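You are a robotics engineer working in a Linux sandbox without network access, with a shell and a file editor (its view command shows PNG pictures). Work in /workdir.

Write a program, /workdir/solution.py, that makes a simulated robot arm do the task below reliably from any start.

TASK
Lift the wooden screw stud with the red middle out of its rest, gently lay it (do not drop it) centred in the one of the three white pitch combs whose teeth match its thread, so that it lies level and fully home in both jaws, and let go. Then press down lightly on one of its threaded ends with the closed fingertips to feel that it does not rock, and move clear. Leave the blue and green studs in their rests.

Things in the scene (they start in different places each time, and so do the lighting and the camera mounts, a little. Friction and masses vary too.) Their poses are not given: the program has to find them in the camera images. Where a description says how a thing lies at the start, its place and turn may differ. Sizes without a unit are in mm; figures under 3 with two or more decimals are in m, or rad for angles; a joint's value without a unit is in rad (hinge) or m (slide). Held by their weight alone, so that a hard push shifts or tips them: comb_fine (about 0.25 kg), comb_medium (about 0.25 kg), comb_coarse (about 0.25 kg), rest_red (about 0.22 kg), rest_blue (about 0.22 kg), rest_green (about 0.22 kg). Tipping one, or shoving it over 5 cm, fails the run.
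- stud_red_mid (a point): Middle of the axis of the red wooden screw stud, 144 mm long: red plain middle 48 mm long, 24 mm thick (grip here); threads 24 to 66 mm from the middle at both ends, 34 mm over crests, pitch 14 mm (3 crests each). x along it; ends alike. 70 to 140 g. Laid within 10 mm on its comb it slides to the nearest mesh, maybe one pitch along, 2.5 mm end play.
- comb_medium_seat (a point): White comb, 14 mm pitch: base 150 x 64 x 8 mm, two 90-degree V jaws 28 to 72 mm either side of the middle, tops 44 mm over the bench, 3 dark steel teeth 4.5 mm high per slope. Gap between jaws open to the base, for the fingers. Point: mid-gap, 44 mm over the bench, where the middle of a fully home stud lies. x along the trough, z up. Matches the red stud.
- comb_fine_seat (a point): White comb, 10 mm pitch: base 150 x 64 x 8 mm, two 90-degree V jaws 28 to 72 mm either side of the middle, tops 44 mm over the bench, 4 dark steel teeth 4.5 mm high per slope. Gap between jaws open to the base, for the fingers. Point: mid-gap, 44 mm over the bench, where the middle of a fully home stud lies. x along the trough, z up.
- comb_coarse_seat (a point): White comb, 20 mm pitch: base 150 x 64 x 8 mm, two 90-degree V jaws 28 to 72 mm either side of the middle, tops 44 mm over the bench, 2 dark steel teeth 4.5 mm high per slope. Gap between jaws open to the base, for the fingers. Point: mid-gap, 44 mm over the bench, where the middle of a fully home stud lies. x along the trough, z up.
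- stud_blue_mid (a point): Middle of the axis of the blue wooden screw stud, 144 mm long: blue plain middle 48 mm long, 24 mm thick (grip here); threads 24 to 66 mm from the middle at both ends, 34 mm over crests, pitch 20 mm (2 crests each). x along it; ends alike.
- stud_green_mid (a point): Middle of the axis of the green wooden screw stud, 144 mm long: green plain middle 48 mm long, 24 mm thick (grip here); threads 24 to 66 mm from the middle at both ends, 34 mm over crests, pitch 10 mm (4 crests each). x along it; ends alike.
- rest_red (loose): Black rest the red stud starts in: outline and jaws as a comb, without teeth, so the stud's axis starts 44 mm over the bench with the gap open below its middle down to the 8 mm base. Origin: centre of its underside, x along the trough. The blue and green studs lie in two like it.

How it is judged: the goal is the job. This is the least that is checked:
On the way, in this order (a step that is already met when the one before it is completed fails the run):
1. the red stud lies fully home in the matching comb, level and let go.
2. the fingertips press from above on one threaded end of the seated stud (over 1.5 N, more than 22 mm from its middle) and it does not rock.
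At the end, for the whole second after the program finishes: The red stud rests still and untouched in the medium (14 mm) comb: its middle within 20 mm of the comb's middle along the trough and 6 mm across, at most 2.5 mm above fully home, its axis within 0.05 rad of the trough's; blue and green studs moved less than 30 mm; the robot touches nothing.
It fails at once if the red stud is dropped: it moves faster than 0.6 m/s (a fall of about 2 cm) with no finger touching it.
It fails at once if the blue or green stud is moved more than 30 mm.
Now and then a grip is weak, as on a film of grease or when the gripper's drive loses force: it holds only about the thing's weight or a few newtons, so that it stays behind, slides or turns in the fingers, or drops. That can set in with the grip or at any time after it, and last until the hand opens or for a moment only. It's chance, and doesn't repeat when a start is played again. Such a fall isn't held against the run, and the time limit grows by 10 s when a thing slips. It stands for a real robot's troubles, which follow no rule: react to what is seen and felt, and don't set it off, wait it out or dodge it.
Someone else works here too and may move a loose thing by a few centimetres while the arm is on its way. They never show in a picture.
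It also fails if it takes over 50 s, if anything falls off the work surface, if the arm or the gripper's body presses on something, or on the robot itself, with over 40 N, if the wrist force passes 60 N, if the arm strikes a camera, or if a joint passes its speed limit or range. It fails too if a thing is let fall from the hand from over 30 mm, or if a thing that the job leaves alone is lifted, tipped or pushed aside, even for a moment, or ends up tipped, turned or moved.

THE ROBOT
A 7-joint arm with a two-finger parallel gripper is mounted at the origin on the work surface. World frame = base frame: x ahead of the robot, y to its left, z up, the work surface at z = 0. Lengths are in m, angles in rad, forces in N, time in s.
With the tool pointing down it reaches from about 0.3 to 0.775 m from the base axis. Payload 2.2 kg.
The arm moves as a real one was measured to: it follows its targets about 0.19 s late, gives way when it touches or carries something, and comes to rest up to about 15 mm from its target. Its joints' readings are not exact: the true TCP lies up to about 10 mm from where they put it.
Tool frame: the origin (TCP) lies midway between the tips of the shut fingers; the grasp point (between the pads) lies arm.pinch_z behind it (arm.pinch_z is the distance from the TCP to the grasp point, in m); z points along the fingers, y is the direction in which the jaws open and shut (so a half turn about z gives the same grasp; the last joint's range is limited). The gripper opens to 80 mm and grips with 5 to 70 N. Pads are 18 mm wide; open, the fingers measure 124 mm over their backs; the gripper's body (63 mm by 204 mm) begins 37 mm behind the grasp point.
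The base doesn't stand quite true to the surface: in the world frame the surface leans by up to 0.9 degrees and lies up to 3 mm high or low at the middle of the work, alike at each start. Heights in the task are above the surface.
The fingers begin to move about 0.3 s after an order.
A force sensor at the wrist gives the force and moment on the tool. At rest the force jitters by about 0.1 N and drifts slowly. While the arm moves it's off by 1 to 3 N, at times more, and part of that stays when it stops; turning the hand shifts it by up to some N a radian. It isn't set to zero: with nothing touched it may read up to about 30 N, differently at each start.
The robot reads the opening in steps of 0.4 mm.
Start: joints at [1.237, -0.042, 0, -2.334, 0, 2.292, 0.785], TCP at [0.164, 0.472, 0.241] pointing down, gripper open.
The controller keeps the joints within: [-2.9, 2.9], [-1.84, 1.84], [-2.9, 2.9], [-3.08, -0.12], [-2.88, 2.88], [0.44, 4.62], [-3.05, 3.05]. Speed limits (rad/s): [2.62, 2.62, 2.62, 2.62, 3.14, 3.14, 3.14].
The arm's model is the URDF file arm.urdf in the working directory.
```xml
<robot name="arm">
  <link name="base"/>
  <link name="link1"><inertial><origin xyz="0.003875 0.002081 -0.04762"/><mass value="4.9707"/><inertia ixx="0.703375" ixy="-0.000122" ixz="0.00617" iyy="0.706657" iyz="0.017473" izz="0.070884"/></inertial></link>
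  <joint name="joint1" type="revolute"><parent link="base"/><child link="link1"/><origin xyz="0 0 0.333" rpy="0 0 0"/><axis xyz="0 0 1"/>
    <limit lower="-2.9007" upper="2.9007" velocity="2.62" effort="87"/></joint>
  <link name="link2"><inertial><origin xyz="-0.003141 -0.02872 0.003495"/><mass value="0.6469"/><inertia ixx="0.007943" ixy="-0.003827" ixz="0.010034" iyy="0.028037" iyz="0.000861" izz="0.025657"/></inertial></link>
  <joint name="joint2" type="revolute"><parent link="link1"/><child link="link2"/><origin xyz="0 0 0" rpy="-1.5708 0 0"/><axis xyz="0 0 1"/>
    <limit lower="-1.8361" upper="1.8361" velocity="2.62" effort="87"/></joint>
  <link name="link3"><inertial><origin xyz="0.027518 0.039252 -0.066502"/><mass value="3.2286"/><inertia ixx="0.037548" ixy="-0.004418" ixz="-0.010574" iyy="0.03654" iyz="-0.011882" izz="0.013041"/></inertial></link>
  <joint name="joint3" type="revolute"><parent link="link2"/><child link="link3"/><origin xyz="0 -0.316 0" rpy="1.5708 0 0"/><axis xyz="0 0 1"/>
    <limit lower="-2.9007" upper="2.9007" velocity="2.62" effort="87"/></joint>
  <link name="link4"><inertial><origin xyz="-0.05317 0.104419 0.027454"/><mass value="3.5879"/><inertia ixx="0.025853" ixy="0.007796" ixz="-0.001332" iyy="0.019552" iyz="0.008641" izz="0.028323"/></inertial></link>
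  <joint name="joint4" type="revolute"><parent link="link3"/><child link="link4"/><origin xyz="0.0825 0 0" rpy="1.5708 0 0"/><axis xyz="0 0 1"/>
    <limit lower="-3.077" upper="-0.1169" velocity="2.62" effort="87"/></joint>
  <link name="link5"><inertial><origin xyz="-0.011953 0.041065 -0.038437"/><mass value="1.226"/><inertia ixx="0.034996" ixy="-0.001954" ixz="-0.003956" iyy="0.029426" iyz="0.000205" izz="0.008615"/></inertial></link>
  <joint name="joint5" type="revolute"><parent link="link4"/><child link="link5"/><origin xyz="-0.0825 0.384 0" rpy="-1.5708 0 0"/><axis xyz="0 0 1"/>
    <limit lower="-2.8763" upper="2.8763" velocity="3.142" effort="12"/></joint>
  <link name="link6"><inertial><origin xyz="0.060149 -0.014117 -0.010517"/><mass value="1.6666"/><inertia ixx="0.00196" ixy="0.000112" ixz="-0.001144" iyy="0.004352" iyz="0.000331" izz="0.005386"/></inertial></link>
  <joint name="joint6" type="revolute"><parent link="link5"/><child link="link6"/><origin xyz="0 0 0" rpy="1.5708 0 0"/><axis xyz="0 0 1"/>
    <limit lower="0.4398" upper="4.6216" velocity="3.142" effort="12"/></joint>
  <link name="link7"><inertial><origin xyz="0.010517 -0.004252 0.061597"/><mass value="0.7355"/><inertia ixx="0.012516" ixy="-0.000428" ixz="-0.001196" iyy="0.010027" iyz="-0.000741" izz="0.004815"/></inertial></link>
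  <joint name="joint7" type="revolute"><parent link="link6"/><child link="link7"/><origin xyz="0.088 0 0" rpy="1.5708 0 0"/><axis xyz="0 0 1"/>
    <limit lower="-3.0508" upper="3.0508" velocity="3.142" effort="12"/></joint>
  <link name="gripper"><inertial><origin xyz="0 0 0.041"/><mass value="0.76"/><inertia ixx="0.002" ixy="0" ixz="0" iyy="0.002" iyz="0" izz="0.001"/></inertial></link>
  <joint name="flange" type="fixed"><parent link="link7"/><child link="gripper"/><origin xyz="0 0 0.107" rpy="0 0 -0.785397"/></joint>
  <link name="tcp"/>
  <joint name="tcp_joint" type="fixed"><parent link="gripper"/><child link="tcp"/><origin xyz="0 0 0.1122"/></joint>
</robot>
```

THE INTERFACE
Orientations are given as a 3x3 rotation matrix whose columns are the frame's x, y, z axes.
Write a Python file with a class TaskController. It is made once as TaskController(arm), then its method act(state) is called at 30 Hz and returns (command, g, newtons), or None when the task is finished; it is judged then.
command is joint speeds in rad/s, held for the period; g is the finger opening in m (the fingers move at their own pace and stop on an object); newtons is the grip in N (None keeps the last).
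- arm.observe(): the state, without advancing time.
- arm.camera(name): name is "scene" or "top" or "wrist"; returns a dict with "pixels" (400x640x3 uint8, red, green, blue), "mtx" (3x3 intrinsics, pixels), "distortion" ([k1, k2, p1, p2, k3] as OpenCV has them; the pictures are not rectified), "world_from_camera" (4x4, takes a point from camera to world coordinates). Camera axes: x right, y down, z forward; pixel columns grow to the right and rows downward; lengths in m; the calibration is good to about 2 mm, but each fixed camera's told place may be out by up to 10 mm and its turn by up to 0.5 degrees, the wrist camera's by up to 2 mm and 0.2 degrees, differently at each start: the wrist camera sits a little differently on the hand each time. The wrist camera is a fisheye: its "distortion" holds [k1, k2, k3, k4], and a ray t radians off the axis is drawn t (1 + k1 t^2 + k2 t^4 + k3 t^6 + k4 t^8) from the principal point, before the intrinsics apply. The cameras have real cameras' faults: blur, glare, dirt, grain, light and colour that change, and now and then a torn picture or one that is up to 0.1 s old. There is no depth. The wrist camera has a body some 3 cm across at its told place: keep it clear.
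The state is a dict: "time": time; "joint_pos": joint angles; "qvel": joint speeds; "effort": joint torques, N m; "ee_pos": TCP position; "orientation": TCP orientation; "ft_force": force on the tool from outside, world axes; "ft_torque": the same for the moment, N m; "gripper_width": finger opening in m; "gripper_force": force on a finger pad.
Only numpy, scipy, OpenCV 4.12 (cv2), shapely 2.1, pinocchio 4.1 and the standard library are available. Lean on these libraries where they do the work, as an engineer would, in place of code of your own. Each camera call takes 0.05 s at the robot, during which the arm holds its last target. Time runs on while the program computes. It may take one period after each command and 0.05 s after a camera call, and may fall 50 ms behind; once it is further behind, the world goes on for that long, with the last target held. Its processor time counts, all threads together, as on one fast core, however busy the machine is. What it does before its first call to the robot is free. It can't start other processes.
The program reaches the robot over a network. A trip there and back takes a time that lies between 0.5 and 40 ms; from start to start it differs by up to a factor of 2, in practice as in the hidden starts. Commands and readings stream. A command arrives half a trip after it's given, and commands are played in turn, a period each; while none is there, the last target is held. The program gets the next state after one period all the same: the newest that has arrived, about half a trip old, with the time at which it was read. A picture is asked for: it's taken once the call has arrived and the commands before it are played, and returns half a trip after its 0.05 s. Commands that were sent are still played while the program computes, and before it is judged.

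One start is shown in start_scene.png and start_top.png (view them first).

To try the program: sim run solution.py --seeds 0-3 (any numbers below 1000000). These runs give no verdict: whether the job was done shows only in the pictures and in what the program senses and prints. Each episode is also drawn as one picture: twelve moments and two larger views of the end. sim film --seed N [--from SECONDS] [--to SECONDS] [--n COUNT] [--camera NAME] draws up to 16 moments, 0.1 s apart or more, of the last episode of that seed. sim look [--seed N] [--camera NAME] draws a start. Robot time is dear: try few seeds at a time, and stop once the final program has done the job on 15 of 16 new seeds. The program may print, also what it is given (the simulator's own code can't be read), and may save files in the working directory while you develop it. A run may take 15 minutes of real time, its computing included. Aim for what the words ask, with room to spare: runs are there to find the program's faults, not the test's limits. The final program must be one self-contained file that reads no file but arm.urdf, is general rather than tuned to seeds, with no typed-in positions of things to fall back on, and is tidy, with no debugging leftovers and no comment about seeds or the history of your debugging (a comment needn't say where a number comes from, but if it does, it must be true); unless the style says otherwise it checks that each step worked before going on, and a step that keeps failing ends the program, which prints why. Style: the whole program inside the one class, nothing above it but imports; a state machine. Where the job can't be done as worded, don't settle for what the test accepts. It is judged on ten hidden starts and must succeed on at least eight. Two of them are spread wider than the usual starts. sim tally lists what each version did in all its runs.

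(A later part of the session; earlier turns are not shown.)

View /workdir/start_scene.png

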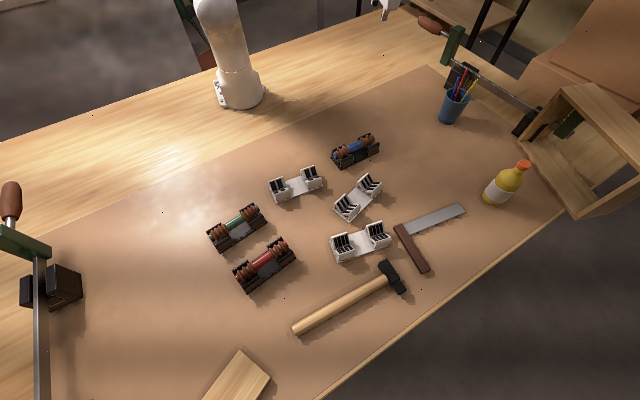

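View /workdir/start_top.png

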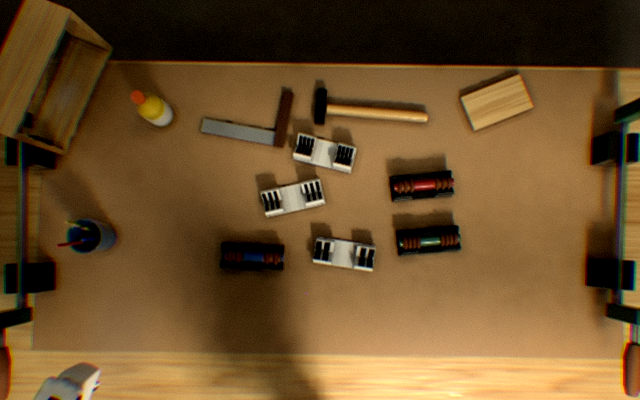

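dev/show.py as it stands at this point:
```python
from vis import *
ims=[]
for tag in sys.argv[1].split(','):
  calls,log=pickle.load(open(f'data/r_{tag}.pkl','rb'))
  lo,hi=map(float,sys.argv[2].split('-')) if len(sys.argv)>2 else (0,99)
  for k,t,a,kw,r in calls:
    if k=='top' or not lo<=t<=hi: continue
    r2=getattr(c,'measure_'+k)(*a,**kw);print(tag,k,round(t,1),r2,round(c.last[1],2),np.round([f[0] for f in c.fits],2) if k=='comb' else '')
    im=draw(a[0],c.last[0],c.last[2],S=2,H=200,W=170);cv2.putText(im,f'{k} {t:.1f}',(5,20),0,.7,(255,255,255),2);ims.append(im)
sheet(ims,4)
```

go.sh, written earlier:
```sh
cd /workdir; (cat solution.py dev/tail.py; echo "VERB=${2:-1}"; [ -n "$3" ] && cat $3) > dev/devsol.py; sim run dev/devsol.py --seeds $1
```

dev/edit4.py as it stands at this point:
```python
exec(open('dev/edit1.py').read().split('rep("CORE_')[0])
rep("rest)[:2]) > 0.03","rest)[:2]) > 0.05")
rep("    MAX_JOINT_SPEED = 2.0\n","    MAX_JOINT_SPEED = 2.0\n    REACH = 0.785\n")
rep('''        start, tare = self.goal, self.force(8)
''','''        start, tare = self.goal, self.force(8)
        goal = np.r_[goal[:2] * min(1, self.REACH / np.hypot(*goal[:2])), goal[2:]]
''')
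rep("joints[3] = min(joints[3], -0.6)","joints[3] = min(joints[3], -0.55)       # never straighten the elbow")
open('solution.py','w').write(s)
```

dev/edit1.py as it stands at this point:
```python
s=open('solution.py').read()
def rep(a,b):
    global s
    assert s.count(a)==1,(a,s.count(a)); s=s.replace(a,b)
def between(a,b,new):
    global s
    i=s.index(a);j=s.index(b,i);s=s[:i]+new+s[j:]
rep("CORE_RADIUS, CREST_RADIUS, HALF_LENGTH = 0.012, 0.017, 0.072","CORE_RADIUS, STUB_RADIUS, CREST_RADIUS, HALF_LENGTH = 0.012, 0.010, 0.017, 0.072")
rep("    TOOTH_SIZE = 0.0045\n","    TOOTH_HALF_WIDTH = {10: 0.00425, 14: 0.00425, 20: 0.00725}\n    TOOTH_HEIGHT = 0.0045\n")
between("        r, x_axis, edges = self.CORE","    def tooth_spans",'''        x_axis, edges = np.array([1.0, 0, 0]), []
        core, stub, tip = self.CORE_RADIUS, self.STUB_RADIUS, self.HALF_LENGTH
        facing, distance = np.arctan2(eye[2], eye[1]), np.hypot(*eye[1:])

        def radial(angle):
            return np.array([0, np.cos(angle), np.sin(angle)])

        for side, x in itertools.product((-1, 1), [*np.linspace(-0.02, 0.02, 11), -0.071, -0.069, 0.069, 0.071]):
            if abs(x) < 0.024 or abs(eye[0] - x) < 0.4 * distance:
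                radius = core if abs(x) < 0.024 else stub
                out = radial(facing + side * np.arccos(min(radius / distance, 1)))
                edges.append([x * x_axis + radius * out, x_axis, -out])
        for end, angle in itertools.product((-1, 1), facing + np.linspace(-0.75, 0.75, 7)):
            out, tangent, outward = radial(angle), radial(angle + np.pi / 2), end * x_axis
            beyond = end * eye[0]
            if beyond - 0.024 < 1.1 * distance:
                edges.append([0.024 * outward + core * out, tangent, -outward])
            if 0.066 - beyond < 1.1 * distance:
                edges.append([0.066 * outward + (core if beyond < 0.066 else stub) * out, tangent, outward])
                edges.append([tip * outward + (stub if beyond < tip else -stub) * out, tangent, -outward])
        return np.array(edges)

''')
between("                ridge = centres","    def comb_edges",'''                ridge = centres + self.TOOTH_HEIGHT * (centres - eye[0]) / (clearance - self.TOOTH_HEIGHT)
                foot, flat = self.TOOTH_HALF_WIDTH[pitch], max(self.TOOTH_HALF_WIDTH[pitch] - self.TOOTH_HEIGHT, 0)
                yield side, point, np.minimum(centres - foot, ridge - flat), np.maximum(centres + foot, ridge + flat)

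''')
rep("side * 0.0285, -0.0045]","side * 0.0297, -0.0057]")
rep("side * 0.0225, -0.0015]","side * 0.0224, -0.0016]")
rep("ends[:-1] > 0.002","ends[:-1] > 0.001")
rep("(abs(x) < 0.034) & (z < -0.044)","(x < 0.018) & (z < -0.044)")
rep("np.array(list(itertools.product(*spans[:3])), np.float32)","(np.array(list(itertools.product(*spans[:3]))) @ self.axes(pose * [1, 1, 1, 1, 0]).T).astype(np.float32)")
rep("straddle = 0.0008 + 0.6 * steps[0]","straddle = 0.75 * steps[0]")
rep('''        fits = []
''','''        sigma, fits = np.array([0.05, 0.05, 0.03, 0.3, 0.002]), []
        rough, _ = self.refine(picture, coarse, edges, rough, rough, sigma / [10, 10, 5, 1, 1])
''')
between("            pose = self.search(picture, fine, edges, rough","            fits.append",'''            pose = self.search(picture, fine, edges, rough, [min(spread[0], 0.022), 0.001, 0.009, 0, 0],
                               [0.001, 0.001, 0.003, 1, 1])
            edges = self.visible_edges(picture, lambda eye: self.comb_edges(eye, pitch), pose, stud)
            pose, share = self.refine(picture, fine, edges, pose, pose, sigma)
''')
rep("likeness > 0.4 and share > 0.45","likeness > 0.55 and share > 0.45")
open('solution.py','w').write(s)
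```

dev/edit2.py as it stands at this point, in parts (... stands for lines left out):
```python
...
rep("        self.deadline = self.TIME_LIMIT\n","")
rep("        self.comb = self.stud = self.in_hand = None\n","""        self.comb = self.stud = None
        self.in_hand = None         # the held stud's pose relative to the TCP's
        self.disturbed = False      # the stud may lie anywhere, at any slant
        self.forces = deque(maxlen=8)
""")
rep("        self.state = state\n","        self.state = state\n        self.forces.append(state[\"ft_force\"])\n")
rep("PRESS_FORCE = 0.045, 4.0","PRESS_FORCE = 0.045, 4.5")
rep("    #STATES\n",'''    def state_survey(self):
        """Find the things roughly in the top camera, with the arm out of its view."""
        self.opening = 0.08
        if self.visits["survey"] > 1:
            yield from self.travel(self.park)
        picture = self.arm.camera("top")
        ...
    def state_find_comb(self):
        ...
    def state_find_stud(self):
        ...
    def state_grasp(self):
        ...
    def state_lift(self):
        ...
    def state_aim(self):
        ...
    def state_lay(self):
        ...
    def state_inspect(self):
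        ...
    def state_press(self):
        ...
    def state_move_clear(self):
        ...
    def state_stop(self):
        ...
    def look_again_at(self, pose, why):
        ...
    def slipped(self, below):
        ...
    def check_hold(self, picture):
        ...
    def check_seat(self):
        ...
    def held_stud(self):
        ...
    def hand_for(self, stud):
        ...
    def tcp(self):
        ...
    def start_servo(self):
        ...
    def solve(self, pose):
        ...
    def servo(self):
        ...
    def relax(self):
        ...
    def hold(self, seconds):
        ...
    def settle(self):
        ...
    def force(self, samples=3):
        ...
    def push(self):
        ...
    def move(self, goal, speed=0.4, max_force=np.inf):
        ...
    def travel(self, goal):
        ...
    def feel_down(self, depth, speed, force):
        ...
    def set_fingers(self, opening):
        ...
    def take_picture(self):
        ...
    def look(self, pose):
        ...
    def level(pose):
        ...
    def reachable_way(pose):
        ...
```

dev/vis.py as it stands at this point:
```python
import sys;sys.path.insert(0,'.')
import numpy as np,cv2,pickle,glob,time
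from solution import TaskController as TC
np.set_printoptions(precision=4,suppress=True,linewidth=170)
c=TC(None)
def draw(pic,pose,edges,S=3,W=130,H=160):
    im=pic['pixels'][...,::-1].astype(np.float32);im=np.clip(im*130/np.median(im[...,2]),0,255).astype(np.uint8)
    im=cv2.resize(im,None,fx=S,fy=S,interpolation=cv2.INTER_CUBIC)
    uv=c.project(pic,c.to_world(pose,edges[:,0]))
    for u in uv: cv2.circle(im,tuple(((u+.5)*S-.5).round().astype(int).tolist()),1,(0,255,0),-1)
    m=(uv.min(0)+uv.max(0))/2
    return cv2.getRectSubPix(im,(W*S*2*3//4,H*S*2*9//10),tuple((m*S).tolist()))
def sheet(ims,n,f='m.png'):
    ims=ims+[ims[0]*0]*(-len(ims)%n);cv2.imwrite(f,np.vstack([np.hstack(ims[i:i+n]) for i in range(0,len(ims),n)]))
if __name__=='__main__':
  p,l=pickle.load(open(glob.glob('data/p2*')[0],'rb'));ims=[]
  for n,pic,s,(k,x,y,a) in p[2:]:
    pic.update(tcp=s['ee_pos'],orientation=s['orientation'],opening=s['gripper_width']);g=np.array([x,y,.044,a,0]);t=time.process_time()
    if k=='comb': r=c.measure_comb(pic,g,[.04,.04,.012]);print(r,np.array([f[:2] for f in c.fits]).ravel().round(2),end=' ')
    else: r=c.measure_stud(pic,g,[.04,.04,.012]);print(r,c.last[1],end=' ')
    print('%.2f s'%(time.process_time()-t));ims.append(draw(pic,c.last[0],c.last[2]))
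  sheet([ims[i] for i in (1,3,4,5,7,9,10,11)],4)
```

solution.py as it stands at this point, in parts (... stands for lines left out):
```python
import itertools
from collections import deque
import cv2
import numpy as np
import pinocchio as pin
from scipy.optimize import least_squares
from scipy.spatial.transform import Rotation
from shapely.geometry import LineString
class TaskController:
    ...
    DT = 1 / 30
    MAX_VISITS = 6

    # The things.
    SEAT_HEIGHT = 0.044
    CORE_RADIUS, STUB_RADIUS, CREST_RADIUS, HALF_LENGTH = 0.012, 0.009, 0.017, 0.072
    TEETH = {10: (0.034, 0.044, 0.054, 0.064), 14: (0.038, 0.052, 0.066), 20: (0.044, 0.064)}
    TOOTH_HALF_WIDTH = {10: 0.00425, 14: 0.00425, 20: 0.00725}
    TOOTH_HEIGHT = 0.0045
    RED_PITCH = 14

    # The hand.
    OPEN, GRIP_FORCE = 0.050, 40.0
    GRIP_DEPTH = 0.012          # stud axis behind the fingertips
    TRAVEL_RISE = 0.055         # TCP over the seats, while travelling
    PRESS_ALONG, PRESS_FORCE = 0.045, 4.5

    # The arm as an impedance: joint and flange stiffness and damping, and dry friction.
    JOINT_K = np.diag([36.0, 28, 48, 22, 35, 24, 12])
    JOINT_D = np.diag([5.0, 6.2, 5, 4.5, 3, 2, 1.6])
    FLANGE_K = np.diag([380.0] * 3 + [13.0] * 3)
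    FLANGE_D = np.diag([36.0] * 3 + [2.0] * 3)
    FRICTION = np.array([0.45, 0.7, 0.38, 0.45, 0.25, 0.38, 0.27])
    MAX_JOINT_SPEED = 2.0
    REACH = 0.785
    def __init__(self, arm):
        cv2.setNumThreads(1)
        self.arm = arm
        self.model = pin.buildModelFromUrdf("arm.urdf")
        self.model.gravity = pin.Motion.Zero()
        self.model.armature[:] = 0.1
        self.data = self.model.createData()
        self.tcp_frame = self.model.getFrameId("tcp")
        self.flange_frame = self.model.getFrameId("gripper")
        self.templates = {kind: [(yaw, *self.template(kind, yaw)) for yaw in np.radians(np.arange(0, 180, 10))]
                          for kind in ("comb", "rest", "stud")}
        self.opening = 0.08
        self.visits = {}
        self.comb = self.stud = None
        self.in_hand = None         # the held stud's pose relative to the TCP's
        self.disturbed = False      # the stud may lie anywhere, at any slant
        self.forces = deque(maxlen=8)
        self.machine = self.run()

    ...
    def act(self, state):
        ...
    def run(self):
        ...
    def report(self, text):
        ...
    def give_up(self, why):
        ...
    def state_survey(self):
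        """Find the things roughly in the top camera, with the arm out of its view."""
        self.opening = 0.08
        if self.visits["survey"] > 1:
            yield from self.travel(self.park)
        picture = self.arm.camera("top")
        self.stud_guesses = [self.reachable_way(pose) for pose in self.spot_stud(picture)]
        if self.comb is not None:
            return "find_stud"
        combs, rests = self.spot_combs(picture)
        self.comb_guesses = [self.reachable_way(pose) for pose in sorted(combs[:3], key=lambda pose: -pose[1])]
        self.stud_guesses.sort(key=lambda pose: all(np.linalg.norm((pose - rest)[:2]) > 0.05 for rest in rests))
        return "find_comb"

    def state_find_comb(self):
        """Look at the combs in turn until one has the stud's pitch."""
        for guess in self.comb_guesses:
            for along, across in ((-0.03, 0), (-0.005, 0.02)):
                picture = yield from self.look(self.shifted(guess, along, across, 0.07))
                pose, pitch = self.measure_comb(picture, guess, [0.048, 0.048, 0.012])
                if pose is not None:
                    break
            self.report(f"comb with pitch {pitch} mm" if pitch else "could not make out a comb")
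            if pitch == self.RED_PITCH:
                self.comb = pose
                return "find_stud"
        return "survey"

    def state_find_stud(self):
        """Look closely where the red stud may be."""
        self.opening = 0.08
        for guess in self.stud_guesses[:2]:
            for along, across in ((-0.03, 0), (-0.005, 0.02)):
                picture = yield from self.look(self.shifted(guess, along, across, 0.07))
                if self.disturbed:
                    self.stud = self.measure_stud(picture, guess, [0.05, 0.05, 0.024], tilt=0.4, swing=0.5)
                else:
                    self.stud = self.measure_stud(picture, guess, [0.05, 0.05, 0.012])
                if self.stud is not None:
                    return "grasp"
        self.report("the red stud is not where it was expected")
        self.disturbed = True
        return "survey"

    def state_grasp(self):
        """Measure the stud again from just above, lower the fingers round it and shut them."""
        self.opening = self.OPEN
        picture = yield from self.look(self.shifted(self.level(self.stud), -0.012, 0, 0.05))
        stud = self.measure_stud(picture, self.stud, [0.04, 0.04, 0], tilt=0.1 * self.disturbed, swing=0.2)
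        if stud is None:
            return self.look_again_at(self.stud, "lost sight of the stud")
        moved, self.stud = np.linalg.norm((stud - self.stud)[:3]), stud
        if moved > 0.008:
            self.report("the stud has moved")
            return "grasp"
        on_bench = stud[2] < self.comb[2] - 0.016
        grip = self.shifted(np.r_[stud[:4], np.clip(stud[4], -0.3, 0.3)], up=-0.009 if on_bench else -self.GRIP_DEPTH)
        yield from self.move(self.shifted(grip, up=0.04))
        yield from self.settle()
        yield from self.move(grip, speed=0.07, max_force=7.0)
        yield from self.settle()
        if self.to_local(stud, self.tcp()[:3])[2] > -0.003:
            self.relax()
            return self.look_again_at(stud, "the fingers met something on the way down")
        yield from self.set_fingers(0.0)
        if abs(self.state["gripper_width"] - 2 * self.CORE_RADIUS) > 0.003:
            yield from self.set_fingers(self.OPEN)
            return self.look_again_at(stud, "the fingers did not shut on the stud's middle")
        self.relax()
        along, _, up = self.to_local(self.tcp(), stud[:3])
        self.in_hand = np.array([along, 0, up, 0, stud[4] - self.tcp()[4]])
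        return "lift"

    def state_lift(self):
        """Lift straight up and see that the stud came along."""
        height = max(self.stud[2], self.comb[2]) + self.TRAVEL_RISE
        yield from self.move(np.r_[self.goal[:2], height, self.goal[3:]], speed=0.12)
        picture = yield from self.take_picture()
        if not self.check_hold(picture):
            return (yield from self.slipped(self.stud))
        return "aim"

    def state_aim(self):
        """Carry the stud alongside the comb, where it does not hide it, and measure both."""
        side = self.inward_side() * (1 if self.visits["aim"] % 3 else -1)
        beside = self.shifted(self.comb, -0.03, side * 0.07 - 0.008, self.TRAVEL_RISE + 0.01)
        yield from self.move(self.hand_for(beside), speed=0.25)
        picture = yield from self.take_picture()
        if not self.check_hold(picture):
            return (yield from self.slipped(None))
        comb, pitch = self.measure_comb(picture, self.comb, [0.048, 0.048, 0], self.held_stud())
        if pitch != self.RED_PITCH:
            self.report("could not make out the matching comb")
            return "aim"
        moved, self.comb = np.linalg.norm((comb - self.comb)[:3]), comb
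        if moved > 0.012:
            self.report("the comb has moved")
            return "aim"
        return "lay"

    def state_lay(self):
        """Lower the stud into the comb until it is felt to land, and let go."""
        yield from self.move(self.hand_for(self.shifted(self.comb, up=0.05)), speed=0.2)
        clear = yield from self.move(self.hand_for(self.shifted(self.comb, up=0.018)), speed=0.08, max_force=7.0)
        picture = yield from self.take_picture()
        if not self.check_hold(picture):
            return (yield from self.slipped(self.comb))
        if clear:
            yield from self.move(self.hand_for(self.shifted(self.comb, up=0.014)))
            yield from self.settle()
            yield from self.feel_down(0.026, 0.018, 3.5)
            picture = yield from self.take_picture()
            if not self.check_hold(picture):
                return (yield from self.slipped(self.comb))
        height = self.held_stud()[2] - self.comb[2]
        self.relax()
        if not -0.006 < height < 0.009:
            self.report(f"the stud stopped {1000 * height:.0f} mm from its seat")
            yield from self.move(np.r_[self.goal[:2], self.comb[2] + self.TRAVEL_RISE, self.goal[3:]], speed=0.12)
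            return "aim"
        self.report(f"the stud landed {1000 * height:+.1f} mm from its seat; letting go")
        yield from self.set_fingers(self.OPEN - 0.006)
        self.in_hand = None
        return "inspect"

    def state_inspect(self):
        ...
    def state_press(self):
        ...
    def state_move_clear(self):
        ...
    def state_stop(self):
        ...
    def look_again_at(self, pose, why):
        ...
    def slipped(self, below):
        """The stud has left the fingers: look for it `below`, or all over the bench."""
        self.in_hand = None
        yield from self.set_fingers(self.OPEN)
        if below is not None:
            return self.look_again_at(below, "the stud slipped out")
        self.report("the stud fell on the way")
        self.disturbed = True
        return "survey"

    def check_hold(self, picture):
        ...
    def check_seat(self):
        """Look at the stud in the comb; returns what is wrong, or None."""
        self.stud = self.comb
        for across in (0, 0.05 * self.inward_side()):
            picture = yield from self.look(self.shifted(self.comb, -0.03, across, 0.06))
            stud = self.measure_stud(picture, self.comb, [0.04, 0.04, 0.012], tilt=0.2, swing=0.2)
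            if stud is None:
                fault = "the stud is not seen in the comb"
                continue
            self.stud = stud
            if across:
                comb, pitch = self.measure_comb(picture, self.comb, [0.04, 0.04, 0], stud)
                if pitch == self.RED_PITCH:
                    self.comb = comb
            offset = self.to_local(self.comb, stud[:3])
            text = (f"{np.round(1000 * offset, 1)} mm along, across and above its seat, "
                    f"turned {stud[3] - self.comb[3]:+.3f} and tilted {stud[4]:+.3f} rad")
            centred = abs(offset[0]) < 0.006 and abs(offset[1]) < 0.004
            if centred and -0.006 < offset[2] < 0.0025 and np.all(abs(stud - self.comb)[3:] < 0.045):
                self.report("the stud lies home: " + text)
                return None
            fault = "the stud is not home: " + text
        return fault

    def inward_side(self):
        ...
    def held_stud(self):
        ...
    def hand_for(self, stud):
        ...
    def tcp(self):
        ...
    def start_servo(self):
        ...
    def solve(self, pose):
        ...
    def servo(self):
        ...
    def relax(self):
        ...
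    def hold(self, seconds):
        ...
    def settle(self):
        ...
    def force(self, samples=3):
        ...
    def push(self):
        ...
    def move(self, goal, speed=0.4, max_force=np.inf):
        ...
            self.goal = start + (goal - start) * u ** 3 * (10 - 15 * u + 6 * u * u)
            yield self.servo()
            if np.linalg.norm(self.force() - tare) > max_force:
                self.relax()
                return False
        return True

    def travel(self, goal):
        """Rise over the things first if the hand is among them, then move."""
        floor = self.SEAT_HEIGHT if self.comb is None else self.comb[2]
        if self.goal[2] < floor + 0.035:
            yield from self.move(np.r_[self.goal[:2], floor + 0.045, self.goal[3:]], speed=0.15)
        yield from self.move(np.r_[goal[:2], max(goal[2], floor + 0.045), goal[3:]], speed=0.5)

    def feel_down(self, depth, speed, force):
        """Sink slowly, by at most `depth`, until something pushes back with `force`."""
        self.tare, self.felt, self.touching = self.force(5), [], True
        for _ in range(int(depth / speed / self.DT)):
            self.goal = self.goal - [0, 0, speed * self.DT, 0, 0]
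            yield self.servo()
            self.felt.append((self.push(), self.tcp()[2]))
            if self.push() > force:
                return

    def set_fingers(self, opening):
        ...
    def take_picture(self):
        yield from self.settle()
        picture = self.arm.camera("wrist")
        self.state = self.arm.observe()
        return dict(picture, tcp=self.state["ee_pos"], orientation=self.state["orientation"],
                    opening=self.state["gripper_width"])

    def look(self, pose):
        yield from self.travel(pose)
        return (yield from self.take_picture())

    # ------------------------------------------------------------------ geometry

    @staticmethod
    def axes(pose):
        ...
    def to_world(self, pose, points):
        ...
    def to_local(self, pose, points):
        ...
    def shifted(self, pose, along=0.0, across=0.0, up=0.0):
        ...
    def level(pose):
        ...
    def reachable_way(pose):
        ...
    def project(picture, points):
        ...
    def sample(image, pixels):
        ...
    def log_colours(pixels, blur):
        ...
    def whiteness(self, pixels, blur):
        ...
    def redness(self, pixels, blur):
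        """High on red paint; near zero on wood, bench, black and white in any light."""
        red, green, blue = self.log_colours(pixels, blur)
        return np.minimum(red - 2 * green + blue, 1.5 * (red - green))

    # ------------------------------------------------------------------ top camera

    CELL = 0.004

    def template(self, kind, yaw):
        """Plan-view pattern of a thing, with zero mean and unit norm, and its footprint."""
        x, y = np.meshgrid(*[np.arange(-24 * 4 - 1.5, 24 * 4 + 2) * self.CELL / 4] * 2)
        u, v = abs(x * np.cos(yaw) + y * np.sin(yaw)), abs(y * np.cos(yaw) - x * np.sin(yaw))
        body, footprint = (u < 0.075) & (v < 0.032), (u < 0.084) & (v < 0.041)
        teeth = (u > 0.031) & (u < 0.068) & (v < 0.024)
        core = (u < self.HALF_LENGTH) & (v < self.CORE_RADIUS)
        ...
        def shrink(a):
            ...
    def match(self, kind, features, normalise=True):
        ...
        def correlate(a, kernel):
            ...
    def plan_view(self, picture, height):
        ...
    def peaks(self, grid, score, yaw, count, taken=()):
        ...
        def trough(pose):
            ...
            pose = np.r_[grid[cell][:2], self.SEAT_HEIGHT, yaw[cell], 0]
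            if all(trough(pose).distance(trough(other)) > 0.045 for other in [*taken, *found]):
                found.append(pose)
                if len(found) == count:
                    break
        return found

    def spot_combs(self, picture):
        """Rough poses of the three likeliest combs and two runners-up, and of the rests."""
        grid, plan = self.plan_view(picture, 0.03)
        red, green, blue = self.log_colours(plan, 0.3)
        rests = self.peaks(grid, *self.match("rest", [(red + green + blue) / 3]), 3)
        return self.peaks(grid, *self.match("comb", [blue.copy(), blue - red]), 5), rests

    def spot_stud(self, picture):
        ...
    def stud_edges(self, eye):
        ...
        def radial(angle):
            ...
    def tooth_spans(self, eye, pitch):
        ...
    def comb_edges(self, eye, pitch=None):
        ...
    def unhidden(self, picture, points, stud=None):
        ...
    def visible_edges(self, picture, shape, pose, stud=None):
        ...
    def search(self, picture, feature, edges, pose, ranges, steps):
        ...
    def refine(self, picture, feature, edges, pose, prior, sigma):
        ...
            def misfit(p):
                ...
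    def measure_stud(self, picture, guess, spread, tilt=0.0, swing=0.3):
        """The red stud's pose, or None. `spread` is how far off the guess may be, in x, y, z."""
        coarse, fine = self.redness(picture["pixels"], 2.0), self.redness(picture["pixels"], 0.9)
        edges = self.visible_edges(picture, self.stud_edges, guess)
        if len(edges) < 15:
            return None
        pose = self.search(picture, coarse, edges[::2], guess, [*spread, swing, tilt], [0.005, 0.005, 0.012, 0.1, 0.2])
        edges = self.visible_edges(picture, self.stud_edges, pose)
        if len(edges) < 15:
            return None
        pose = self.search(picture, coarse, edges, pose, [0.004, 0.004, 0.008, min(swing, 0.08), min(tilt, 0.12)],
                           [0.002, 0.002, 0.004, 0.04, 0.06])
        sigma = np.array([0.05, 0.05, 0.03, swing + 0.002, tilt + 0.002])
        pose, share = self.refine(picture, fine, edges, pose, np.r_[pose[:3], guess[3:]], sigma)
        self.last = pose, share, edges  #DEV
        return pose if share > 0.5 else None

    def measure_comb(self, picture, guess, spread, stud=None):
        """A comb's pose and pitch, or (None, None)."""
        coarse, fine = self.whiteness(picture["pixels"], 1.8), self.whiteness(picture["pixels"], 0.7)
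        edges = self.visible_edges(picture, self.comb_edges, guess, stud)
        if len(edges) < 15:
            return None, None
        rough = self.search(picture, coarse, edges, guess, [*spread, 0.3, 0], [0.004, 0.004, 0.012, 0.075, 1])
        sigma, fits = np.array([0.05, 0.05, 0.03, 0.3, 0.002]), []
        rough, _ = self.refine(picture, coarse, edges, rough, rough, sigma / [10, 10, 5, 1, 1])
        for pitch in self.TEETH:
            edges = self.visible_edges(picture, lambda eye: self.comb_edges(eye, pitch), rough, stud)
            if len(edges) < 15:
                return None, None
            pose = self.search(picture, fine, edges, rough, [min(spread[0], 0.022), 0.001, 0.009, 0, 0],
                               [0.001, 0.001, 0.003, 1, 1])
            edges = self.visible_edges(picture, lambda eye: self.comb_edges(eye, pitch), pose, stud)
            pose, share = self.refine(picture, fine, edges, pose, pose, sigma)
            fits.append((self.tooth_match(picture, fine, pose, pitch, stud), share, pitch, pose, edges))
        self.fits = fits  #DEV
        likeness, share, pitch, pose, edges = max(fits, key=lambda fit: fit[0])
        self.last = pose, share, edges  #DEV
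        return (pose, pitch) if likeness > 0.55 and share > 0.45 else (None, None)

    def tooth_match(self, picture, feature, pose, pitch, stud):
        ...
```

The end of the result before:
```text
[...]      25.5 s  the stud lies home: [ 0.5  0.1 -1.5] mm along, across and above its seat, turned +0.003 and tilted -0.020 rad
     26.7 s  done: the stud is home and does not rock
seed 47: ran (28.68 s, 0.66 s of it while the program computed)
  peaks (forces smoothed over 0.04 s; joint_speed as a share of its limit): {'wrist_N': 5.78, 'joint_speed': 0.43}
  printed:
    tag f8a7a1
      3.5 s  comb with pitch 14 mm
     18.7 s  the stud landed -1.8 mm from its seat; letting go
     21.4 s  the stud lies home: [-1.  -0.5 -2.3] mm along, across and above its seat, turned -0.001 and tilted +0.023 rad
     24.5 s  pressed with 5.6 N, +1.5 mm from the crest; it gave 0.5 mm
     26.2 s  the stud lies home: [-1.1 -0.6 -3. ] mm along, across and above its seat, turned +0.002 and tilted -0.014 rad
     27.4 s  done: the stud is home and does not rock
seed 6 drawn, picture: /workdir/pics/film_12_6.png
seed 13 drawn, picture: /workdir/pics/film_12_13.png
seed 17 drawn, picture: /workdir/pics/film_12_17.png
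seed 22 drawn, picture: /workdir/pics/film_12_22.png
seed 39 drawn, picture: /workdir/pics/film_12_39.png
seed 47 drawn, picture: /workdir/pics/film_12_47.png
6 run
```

```bash
cd /workdir; cat > dev/stress.py <<'E'
from vis import *
np.set_printoptions(precision=2)
rng=np.random.default_rng(0)
for f in sorted(glob.glob('data/r_*.pkl')) if len(sys.argv)<2 else [f'data/r_{t}.pkl' for t in sys.argv[1].split(',')]:
  calls,log=pickle.load(open(f,'rb'));o=[]
  for k,t,a,kw,r in calls:
    if k=='top':continue
    r=getattr(c,'measure_'+k)(*a,**kw);txt='%s%.2f'%(k[0],c.last[1])
    if k=='comb': txt+=str(np.sort([f[0] for f in c.fits])[:0:-1]);r=r[0]
    if r is not None and a[2][1]>.03:
      bad=0
      for i in range(3):
        an=rng.uniform(0,7);g=a[1].copy();g[:2]=r[:2]+.04*np.array([np.cos(an),np.sin(an)]);g[3]=r[3]+rng.uniform(-.2,.2)
        r2=getattr(c,'measure_'+k)(a[0],g,*a[2:],**kw);r2=r2[0] if k=='comb' else r2
        if r2 is None: txt+='N'
        elif abs(r2-r)[:3].max()>.003: txt+='!%s'%((r2-r)*1e3)
    o.append(txt)
  print(f[7:13],*o)
E
python3 dev/stress.py
cat > dev/inj.py <<'E'
_B2=TaskController
class TaskController(_B2):
    n=0
    def act(s,st):
        r=super().act(st)
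        if r is not None and s.visits.get('aim')==1 and s.visits.get('lift')==1:
            s.n+=1
            if 22<s.n<36: return r[0],0.034,r[2]
        return r
E
bash dev/go.sh 0,17 1 dev/inj.py
```

```text
12e882 c0.91[0.94 0.22] c0.89[0.93 0.11] s0.95 s0.96 s0.93 s0.94 c0.93[0.9 0.3] s0.94 s0.95 s1.00 s0.96
14cb73 c0.94[0.85 0.26] c0.90[0.91 0.3 ] s0.90 s0.85 s0.90 s0.87 c0.96[0.87 0.19] s0.90 s0.89 s0.90 s0.90
353ac2 c0.85[0.91 0.39] s0.89 s0.81 s0.95 s0.99 c0.91[0.88 0.39]N s0.97 s0.95 s0.98 s0.96
514fb6 c0.96[0.86 0.29] c0.91[0.93 0.15] s0.90 s0.97 s0.93 s0.97 c0.94[0.89 0.33] s0.97 s0.94 s0.99 s0.96
82118c c0.92[0.94 0.16] s0.97 s0.93 s0.92 s0.97 c0.92[0.9  0.19] s0.99 s0.99 s0.98 s0.96
9f62dd c0.98[0.84 0.27] c0.87[0.95 0.15] s0.98 s0.98 s0.94 s0.97 c0.88[0.9  0.25] s0.96 s0.99 s0.98 s0.96
b5cad5 c0.98[0.83 0.28] c0.92[0.93 0.2 ] s0.97 s0.92 s0.87 s0.90 c0.94[0.88 0.36]N s0.87 s0.86 s0.99 s0.96
f8a7a1 c0.87[0.87 0.19] s0.88 s0.90 s0.87 s0.85 c0.94[0.86 0.22]N s0.79 s0.87 s0.97 s0.96
seed 0: ran (44.82 s, 1.15 s of it while the program computed)
  peaks (forces smoothed over 0.04 s; joint_speed as a share of its limit): {'wrist_N': 5.96, 'joint_speed': 0.52}
  printed:
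    tag b5cad5
       2.8 comb [ 525.2  175.9   49.7 1384.1   -0.6] 10
      2.8 s  comb with pitch 10 mm
       4.7 comb [ 612.4  -39.1   52.3 1696.4    0.3] 14
      4.7 s  comb with pitch 14 mm
       7.1 stud [ 430.4 -329.3   49.2 1200.5    0.7]
       8.2 stud [ 430.7 -329.1   49.3 1199.1    1.6]
       12.9 stud [ 433.  -329.4  118.3 1206.3  -11.7]
          in hand [-0.3  0.  12.1  0.   0.4] -> [ 0.3 -1.6 12.1  7.4  0.4] w 23.2 f 40.0
          in hand [ 0.3 -1.6 12.1  7.4  0.4] -> [ 0.3 -1.6 12.1  7.4  0.4] w 0.4 f 0.0
     16.3 s  the stud fell on the way
       22.3 stud [ 512.2 -206.1   21.5 1460.6   34. ]
       23.7 stud [ 512.5 -205.8   21.7 1460.4   28.5]
       28.9 stud [ 514.5 -205.2  116.7 1467.2    6.7]
          in hand [-0.   0.   9.1  0.  -0.1] -> [ 1.  -1.8  9.1  6.3 -0.1] w 23.2 f 40.0
       30.4 stud [ 554.5  -76.4  117.5 1695.9  -23.8]
          in hand [ 1.  -1.8  9.1  6.3 -0.1] -> [ 1.1 -1.6  9.1  5.8 -0.1] w 23.2 f 40.0
       30.4 comb [ 612.   -38.2   51.9 1697.6    0.5] 14
       32.5 stud [ 611.8  -38.1   70.4 1696.6  -17.2]
          in hand [ 1.1 -1.6  9.1  5.8 -0.1] -> [ 1.  -1.5  9.1  5.  -0.1] w 23.2 f 40.0
       34.7 stud [ 613.1  -37.6   50.3 1700.3    4.4]
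          in hand [ 1.  -1.5  9.1  5.  -0.1] -> [ 1.1 -1.7  9.1  7.9 -0.1] w 23.2 f 40.0
     34.7 s  the stud landed -2.4 mm from its seat; letting go
       37.3 stud [ 612.6  -38.6   50.  1699.9   20.6]
     37.3 s  the stud lies home: [-0.5 -0.5 -1.9] mm along, across and above its seat, turned +0.002 and tilted +0.021 rad
     40.5 s  pressed with 5.7 N, -0.4 mm from the crest; it gave 0.5 mm
       42.3 stud [ 612.5  -38.8   49.5 1701.4   -6.9]
     42.3 s  the stud lies home: [-0.6 -0.5 -2.5] mm along, across and above its seat, turned +0.004 and tilted -0.007 rad
     43.5 s  done: the stud is home and does not rock
seed 17: ran (47.37 s, 1.23 s of it while the program computed)
  peaks (forces smoothed over 0.04 s; joint_speed as a share of its limit): {'wrist_N': 6.15, 'joint_speed': 0.52}
  printed:
    tag 12e882
       2.5 comb [ 482.4  302.4   50.8 1827.4   -0.1] 20
      2.5 s  comb with pitch 20 mm
       4.4 comb [ 625.   176.8   53.1 1632.5   -0.3] 14
      4.4 s  comb with pitch 14 mm
       6.9 stud [ 563.  -319.6   51.7  804.1    0.3]
       7.9 stud [ 563.3 -319.4   52.3  807.7    0.4]
       12.7 stud [ 564.7 -319.4  114.6  810.8  -55.9]
     12.7 s  the stud has shifted in the fingers
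          in hand [-0.3  0.  12.1  0.   0.7] -> [  0.6  -0.5   6.8   3.2 -55.3] w 23.2 f 40.0
          in hand [  0.6  -0.5   6.8   3.2 -55.3] -> [  0.6  -0.5   6.8   3.2 -55.3] w 0.4 f 0.0
     17.5 s  the stud fell on the way
       22.9 stud [ 548.1 -223.1   23.5  944.    10.5]
       24.3 stud [ 547.7 -223.1   23.   942.8   16.6]
       29.7 stud [ 548.6 -223.2  116.4  949.5  -42.7]
          in hand [-0.   0.   9.3  0.  -0.1] -> [ 1.1 -0.6  9.3  5.8 -0.1] w 23.2 f 40.0
       32.8 stud [ 564.7  142.6  118.  1627.9  -43.1]
          in hand [ 1.1 -0.6  9.3  5.8 -0.1] -> [ 0.9 -0.4  9.3  2.1 -0.1] w 23.2 f 40.0
       32.8 comb [ 625.2  177.3   52.7 1631.2    0.1] 14
       34.8 stud [ 624.8  177.3   70.  1632.3  -41.1]
          in hand [ 0.9 -0.4  9.3  2.1 -0.1] -> [ 0.8 -0.2  9.3  3.4 -0.1] w 23.2 f 40.0
       37.0 stud [ 625.5  177.4   51.5 1629.4    7.2]
          in hand [ 0.8 -0.2  9.3  3.4 -0.1] -> [ 0.7 -0.5  9.3  2.5 -0.1] w 23.2 f 40.0
     37.0 s  the stud landed -2.2 mm from its seat; letting go
       39.7 stud [ 625.2  176.8   51.1 1634.5   27.6]
     39.7 s  the stud lies home: [-0.5  0.  -1.6] mm along, across and above its seat, turned +0.003 and tilted +0.028 rad
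     43.1 s  pressed with 5.9 N, -1.6 mm from the crest; it gave 0.4 mm
       44.8 stud [ 625.3  176.8   50.2 1638.5  -16.8]
     44.8 s  the stud lies home: [-0.5 -0.1 -2.6] mm along, across and above its seat, turned +0.007 and tilted -0.017 rad
     46.1 s  done: the stud is home and does not rock
seed 0 drawn, picture: /workdir/pics/film_14_0.png
seed 17 drawn, picture: /workdir/pics/film_14_17.png
2 run
```

```bash
cd /workdir; python3 dev/show.py 12e882 7-31
```

View /workdir/m.png

```text
12e882 stud 7.9 [ 0.5633 -0.3194  0.0523  0.8077  0.0004] 0.97 
12e882 stud 12.7 [ 0.5647 -0.3194  0.1146  0.8108 -0.0559] 0.94 
12e882 stud 22.9 [ 0.5481 -0.2231  0.0235  0.944   0.0105] 0.98 
12e882 stud 24.3 [ 0.5477 -0.2231  0.023   0.9428  0.0166] 0.97 
12e882 stud 29.7 [ 0.5486 -0.2232  0.1164  0.9495 -0.0427] 0.97
```

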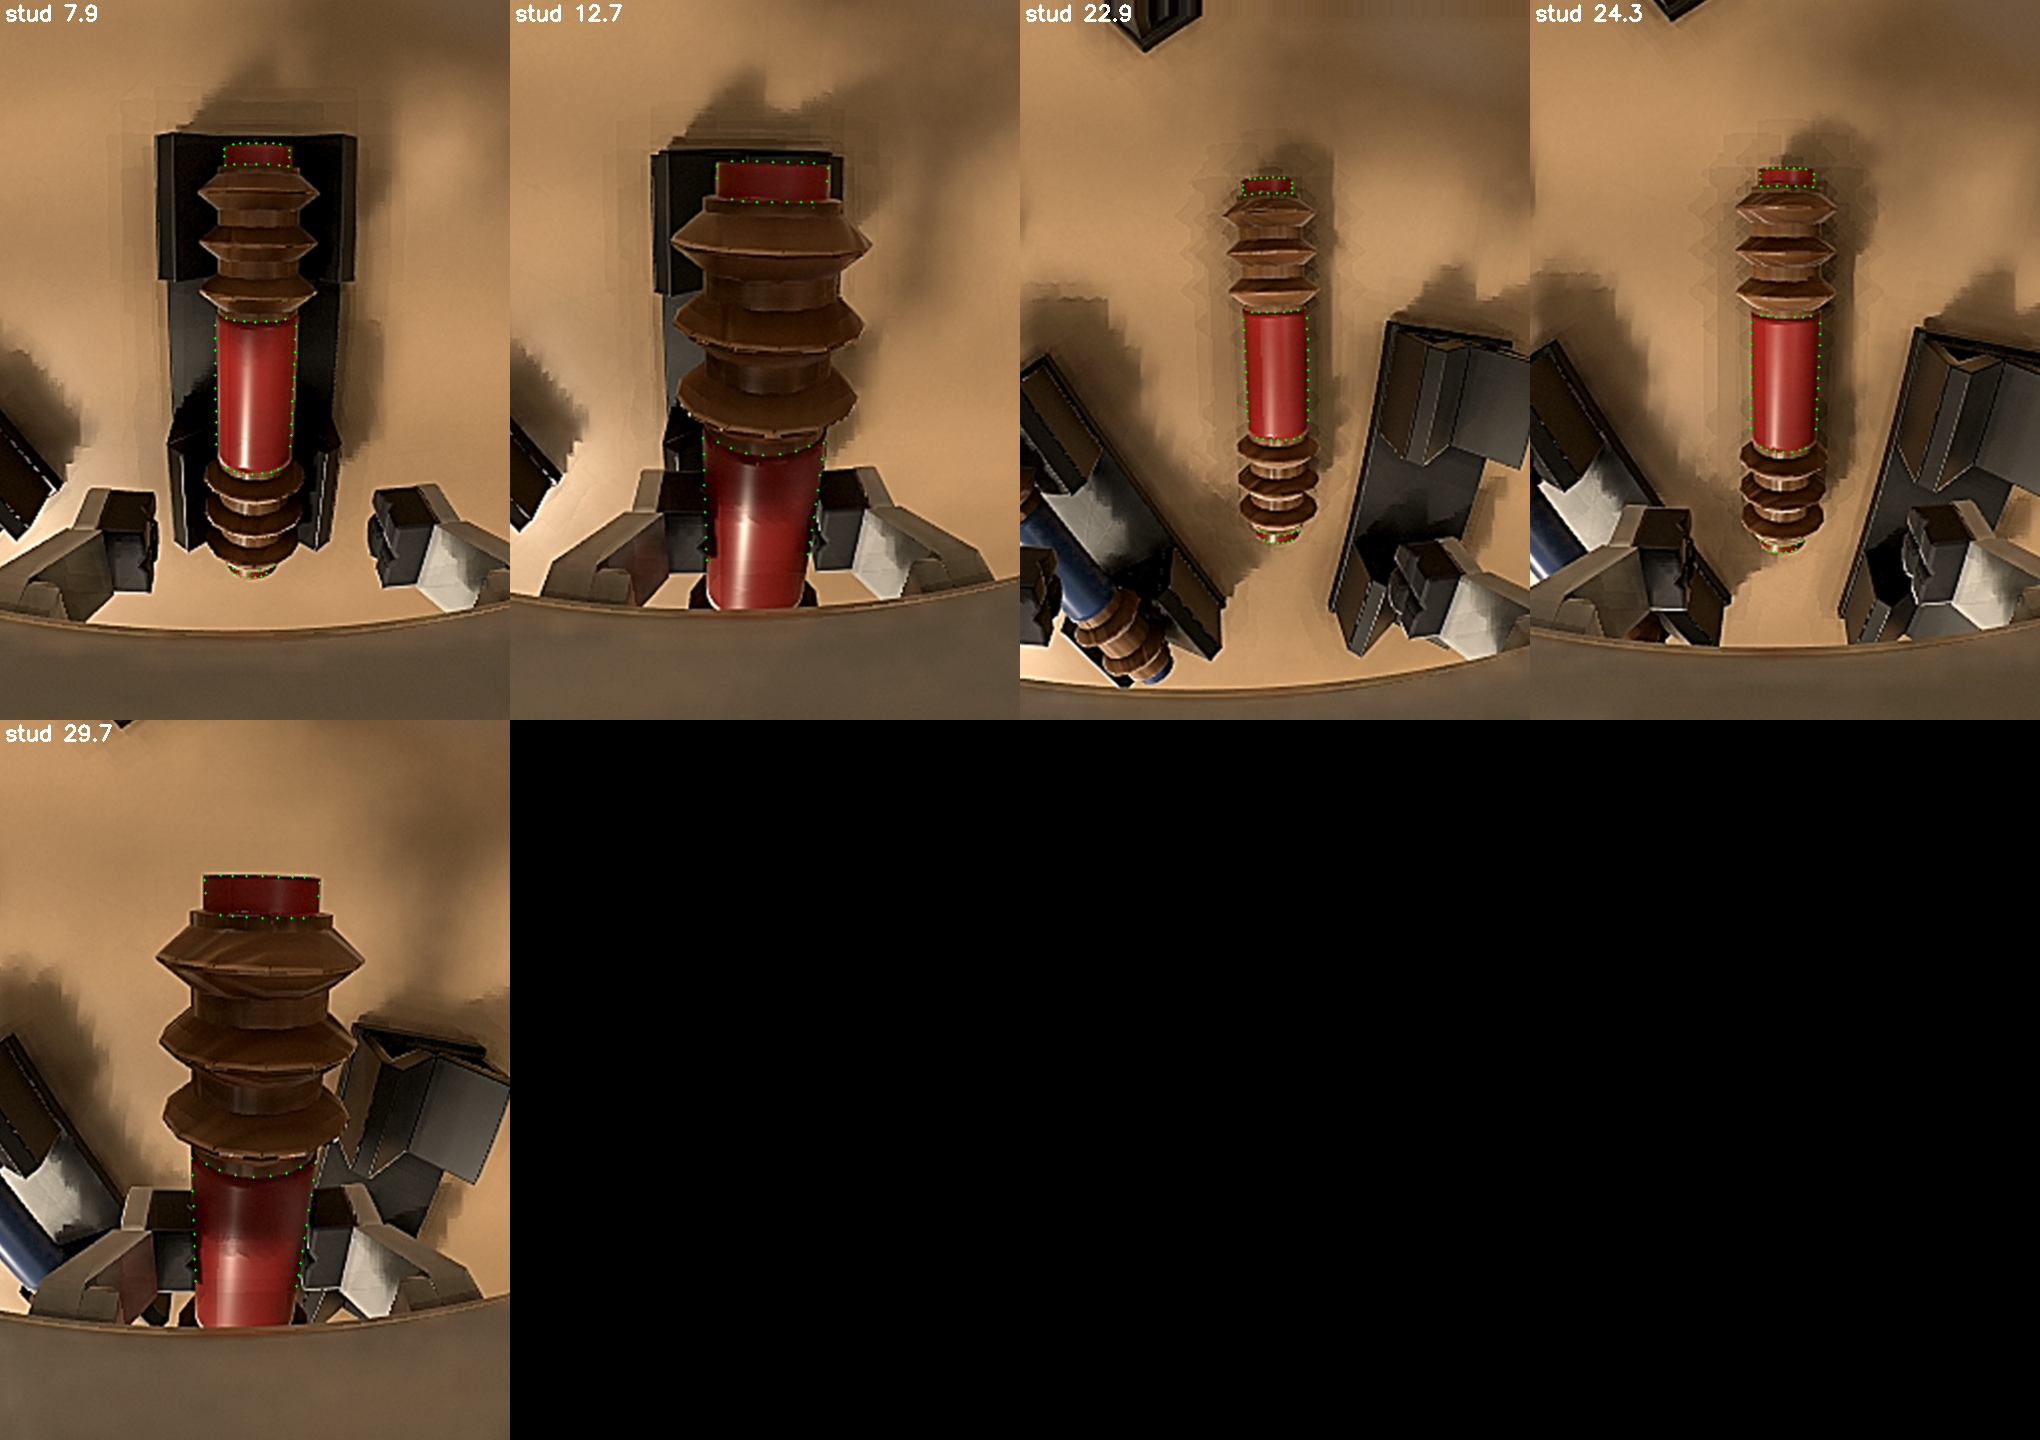

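```bash
cd /workdir; cat > dev/edit5.py <<'E'
exec(open('dev/edit1.py').read().split('rep("CORE_')[0])
rep("    OPEN, GRIP_FORCE = 0.050, 40.0\n","    WIDE, OPEN, NARROW = 0.080, 0.050, 0.036     # openings: to look, to grasp, in a tight spot\n    GRIP_FORCE = 40.0\n")
rep("PRESS_FORCE = 0.045, 4.5","PRESS_FORCE = 0.045, 4.0")
rep("        self.opening = 0.08\n        self.visits = {}\n","        self.opening, self.grasp_opening = self.WIDE, self.OPEN\n        self.visits = {}\n")
rep("        self.comb = self.stud = None\n","        self.comb = self.stud = None\n        self.wrong_combs = []\n        self.view_side = 1          # -1: look at the comb from the side away from the robot\n")
rep('''        self.opening = 0.08
        if self.visits["survey"] > 1:
            yield from self.travel(self.park)
''','''        again = self.visits["survey"] > 1
        if again:
            yield from self.travel(self.park)
''')
rep('''        combs, rests = self.spot_combs(picture)
        self.comb_guesses = [self.reachable_way(pose) for pose in sorted(combs[:3], key=lambda pose: -pose[1])]
''','''        combs, rests = self.spot_combs(picture, 2 if again else 3)
        if not again:
            combs.sort(key=lambda pose: np.linalg.norm((pose - self.park)[:2]))
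        self.comb_guesses = [self.reachable_way(pose) for pose in combs]
''')
rep('''                return "find_stud"
        return "survey"
''','''                return "find_stud"
            if pitch:
                self.wrong_combs.append(pose)
        return "survey"
''')
rep('''    def spot_combs(self, picture):
        """Rough poses of the three likeliest combs and two runners-up, and of the rests."""''','''    def spot_combs(self, picture, count):
        """Rough poses of the likeliest combs not yet ruled out, and of the rests."""''')
rep("blue - red]), 5), rests","blue - red]), count, self.wrong_combs), rests")
rep('''        self.opening = 0.08
        for guess in self.stud_guesses[:2]:''','''        for guess in self.stud_guesses[:2]:''')
rep('''picture = yield from self.look(self.shifted(guess, along, across, 0.07))
                if self.dist''','''picture = yield from self.look(self.shifted(guess, along, across, 0.07), self.WIDE)
                if self.dist''')
rep("self.look(self.shifted(guess, along, across, 0.07))","self.look(self.shifted(guess, along, across, 0.07), self.WIDE)")
rep("[0.05, 0.05, 0.024], tilt","[0.05, 0.05, 0.036], tilt")
rep('''        self.opening = self.OPEN
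        picture = yield from self.look(self.shifted(self.level(self.stud), -0.012, 0, 0.05))''','''        picture = yield from self.look(self.shifted(self.level(self.stud), -0.012, 0, 0.05), self.grasp_opening)''')
rep('''            self.relax()
            return self.look_again_at(stud, "the fingers met''','''            self.relax()
            self.grasp_opening = self.NARROW
            return self.look_again_at(stud, "the fingers met''')
rep('''            yield from self.set_fingers(self.OPEN)
            return self.look_again_at(stud, "the fingers did''','''            yield from self.set_fingers(self.grasp_opening)
            return self.look_again_at(stud, "the fingers did''')
rep('''        side = self.inward_side() * (1 if self.visits["aim"] % 3 else -1)
''','''        side = self.inward_side() * self.view_side
''')
rep('''matching comb")
''','''matching comb")
            self.view_side = -self.view_side
''')
rep("if not -0.006 < height < 0.009:","if abs(height) > 0.009:")
rep("self.look(self.shifted(self.comb, -0.03, across, 0.06))","self.look(self.shifted(self.comb, -0.03, across, 0.06), self.opening)")
rep("[3:] < 0.045)","[3:] < [0.045, 0.055])")
rep('''        yield from self.set_fingers(self.OPEN)
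        if below''','''        self.relax()
        if below''')
s=s.replace("return (yield from self.slipped(self.stud))","return self.slipped(self.stud)").replace("return (yield from self.slipped(None))","return self.slipped(None)").replace("return (yield from self.slipped(self.comb))","return self.slipped(self.comb)")
between("    def travel(self, goal):","    def feel_down",'''    def travel(self, goal, opening=WIDE):
        """Rise over the things if the hand is among them; only then set the fingers and move."""
        floor = self.SEAT_HEIGHT if self.comb is None else self.comb[2]
        if self.goal[2] < floor + 0.035:
            yield from self.move(np.r_[self.goal[:2], floor + 0.045, self.goal[3:]], speed=0.15)
        self.opening = opening
        yield from self.move(np.r_[goal[:2], max(goal[2], floor + 0.045), goal[3:]], speed=0.5)

''')
rep('''    def look(self, pose):
        yield from self.travel(pose)''','''    def look(self, pose, opening=WIDE):
        yield from self.travel(pose, opening)''')
s=s.replace("across, 0.07), self.WIDE)","across, 0.07))")
rep("        self.last = pose, share, edges  #DEV\n        return pose if","        return pose if")
rep("        self.fits = fits  #DEV\n","")
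rep("        self.last = pose, share, edges  #DEV\n","")
rep("share, pitch, pose, edges))","share, pitch, pose))")
rep("likeness, share, pitch, pose, edges = max","likeness, share, pitch, pose = max")
rep("    CELL = 0.004\n\n","")
rep("    RED_PITCH = 14\n","    RED_PITCH = 14\n    CELL = 0.004                # grid of the top camera's plan view\n")
open('solution.py','w').write(s)
E
cp solution.py dev/v1.py; python3 dev/edit5.py; sed -i 's/from solution import/from v1 import/' dev/vis.py
cat > dev/inj.py <<'E'
_B2=TaskController
class TaskController(_B2):
    n=0
    def act(s,st):
        r=super().act(st)
        if r is not None and s.visits.get('lift')==1:
            s.n+=1; n0={'9f62dd':8,'514fb6':85,'14cb73':90,'82118c':170}[s.tag]
            if n0<s.n<n0+14: return r[0],0.034,r[2]
        return r
E
bash dev/go.sh 13,22,6,39 0 dev/inj.py
```

```text
seed 13: ran (38.05 s, 1.27 s of it while the program computed)
  peaks (forces smoothed over 0.04 s; joint_speed as a share of its limit): {'wrist_N': 5.41, 'joint_speed': 0.59}; upsets: ['comb_medium was moved 32 mm at 3.3 s']
  printed:
    tag 9f62dd
      2.4 s  comb with pitch 10 mm
      4.7 s  comb with pitch 14 mm
     13.1 s  the stud slipped out
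     28.0 s  the stud landed -2.1 mm from its seat; letting go
     30.6 s  the stud lies home: [-0.4  0.2 -1.6] mm along, across and above its seat, turned +0.001 and tilted +0.009 rad
     33.8 s  pressed with 5.3 N, -1.2 mm from the crest; it gave 0.5 mm
     35.5 s  the stud lies home: [-0.4  0.1 -2.2] mm along, across and above its seat, turned +0.001 and tilted -0.014 rad
     36.8 s  done: the stud is home and does not rock
seed 22: ran (48.87 s, 3.24 s of it while the program computed)
  peaks (forces smoothed over 0.04 s; joint_speed as a share of its limit): {'wrist_N': 11.09, 'joint_speed': 0.51}
  printed:
    tag 514fb6
      2.7 s  comb with pitch 10 mm
      4.8 s  comb with pitch 14 mm
     16.6 s  the stud slipped out
     21.9 s  the fingers met something on the way down
     27.1 s  the fingers met something on the way down
     32.8 s  the fingers met something on the way down
     38.9 s  the fingers met something on the way down
     45.1 s  the fingers met something on the way down
     45.1 s  giving up: the step 'find_stud' keeps failing
seed 6: ran (44.51 s, 1.7 s of it while the program computed)
  peaks (forces smoothed over 0.04 s; joint_speed as a share of its limit): {'wrist_N': 12.61, 'joint_speed': 0.45}
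  printed:
    tag 14cb73
      2.6 s  comb with pitch 14 mm
     12.9 s  the stud fell on the way
     20.5 s  the fingers met something on the way down
     34.4 s  the stud landed -1.3 mm from its seat; letting go
     36.9 s  the stud lies home: [-0.2 -0.2 -0.9] mm along, across and above its seat, turned -0.001 and tilted +0.003 rad
     40.2 s  pressed with 5.9 N, -2.4 mm from the crest; it gave 0.3 mm
     42.0 s  the stud lies home: [ 0.2 -0.  -1.2] mm along, across and above its seat, turned -0.009 and tilted -0.017 rad
     43.2 s  done: the stud is home and does not rock
seed 39: ran (28.24 s, 0.69 s of it while the program computed)
  peaks (forces smoothed over 0.04 s; joint_speed as a share of its limit): {'wrist_N': 6.64, 'joint_speed': 0.42}
  printed:
    tag 82118c
      2.5 s  comb with pitch 14 mm
     16.1 s  the stud has shifted in the fingers
     18.5 s  the stud landed +0.8 mm from its seat; letting go
     21.0 s  the stud lies home: [ 0.4  1.3 -0.9] mm along, across and above its seat, turned -0.029 and tilted +0.006 rad
     24.0 s  pressed with 6.2 N, -0.6 mm from the crest; it gave 0.4 mm
     25.7 s  the stud lies home: [ 0.8  1.2 -1.8] mm along, across and above its seat, turned -0.026 and tilted -0.022 rad
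     26.9 s  done: the stud is home and does not rock
seed 6 drawn, picture: /workdir/pics/film_18_6.png
seed 13 drawn, picture: /workdir/pics/film_18_13.png
seed 22 drawn, picture: /workdir/pics/film_18_22.png
seed 39 drawn, picture: /workdir/pics/film_18_39.png
4 run
```

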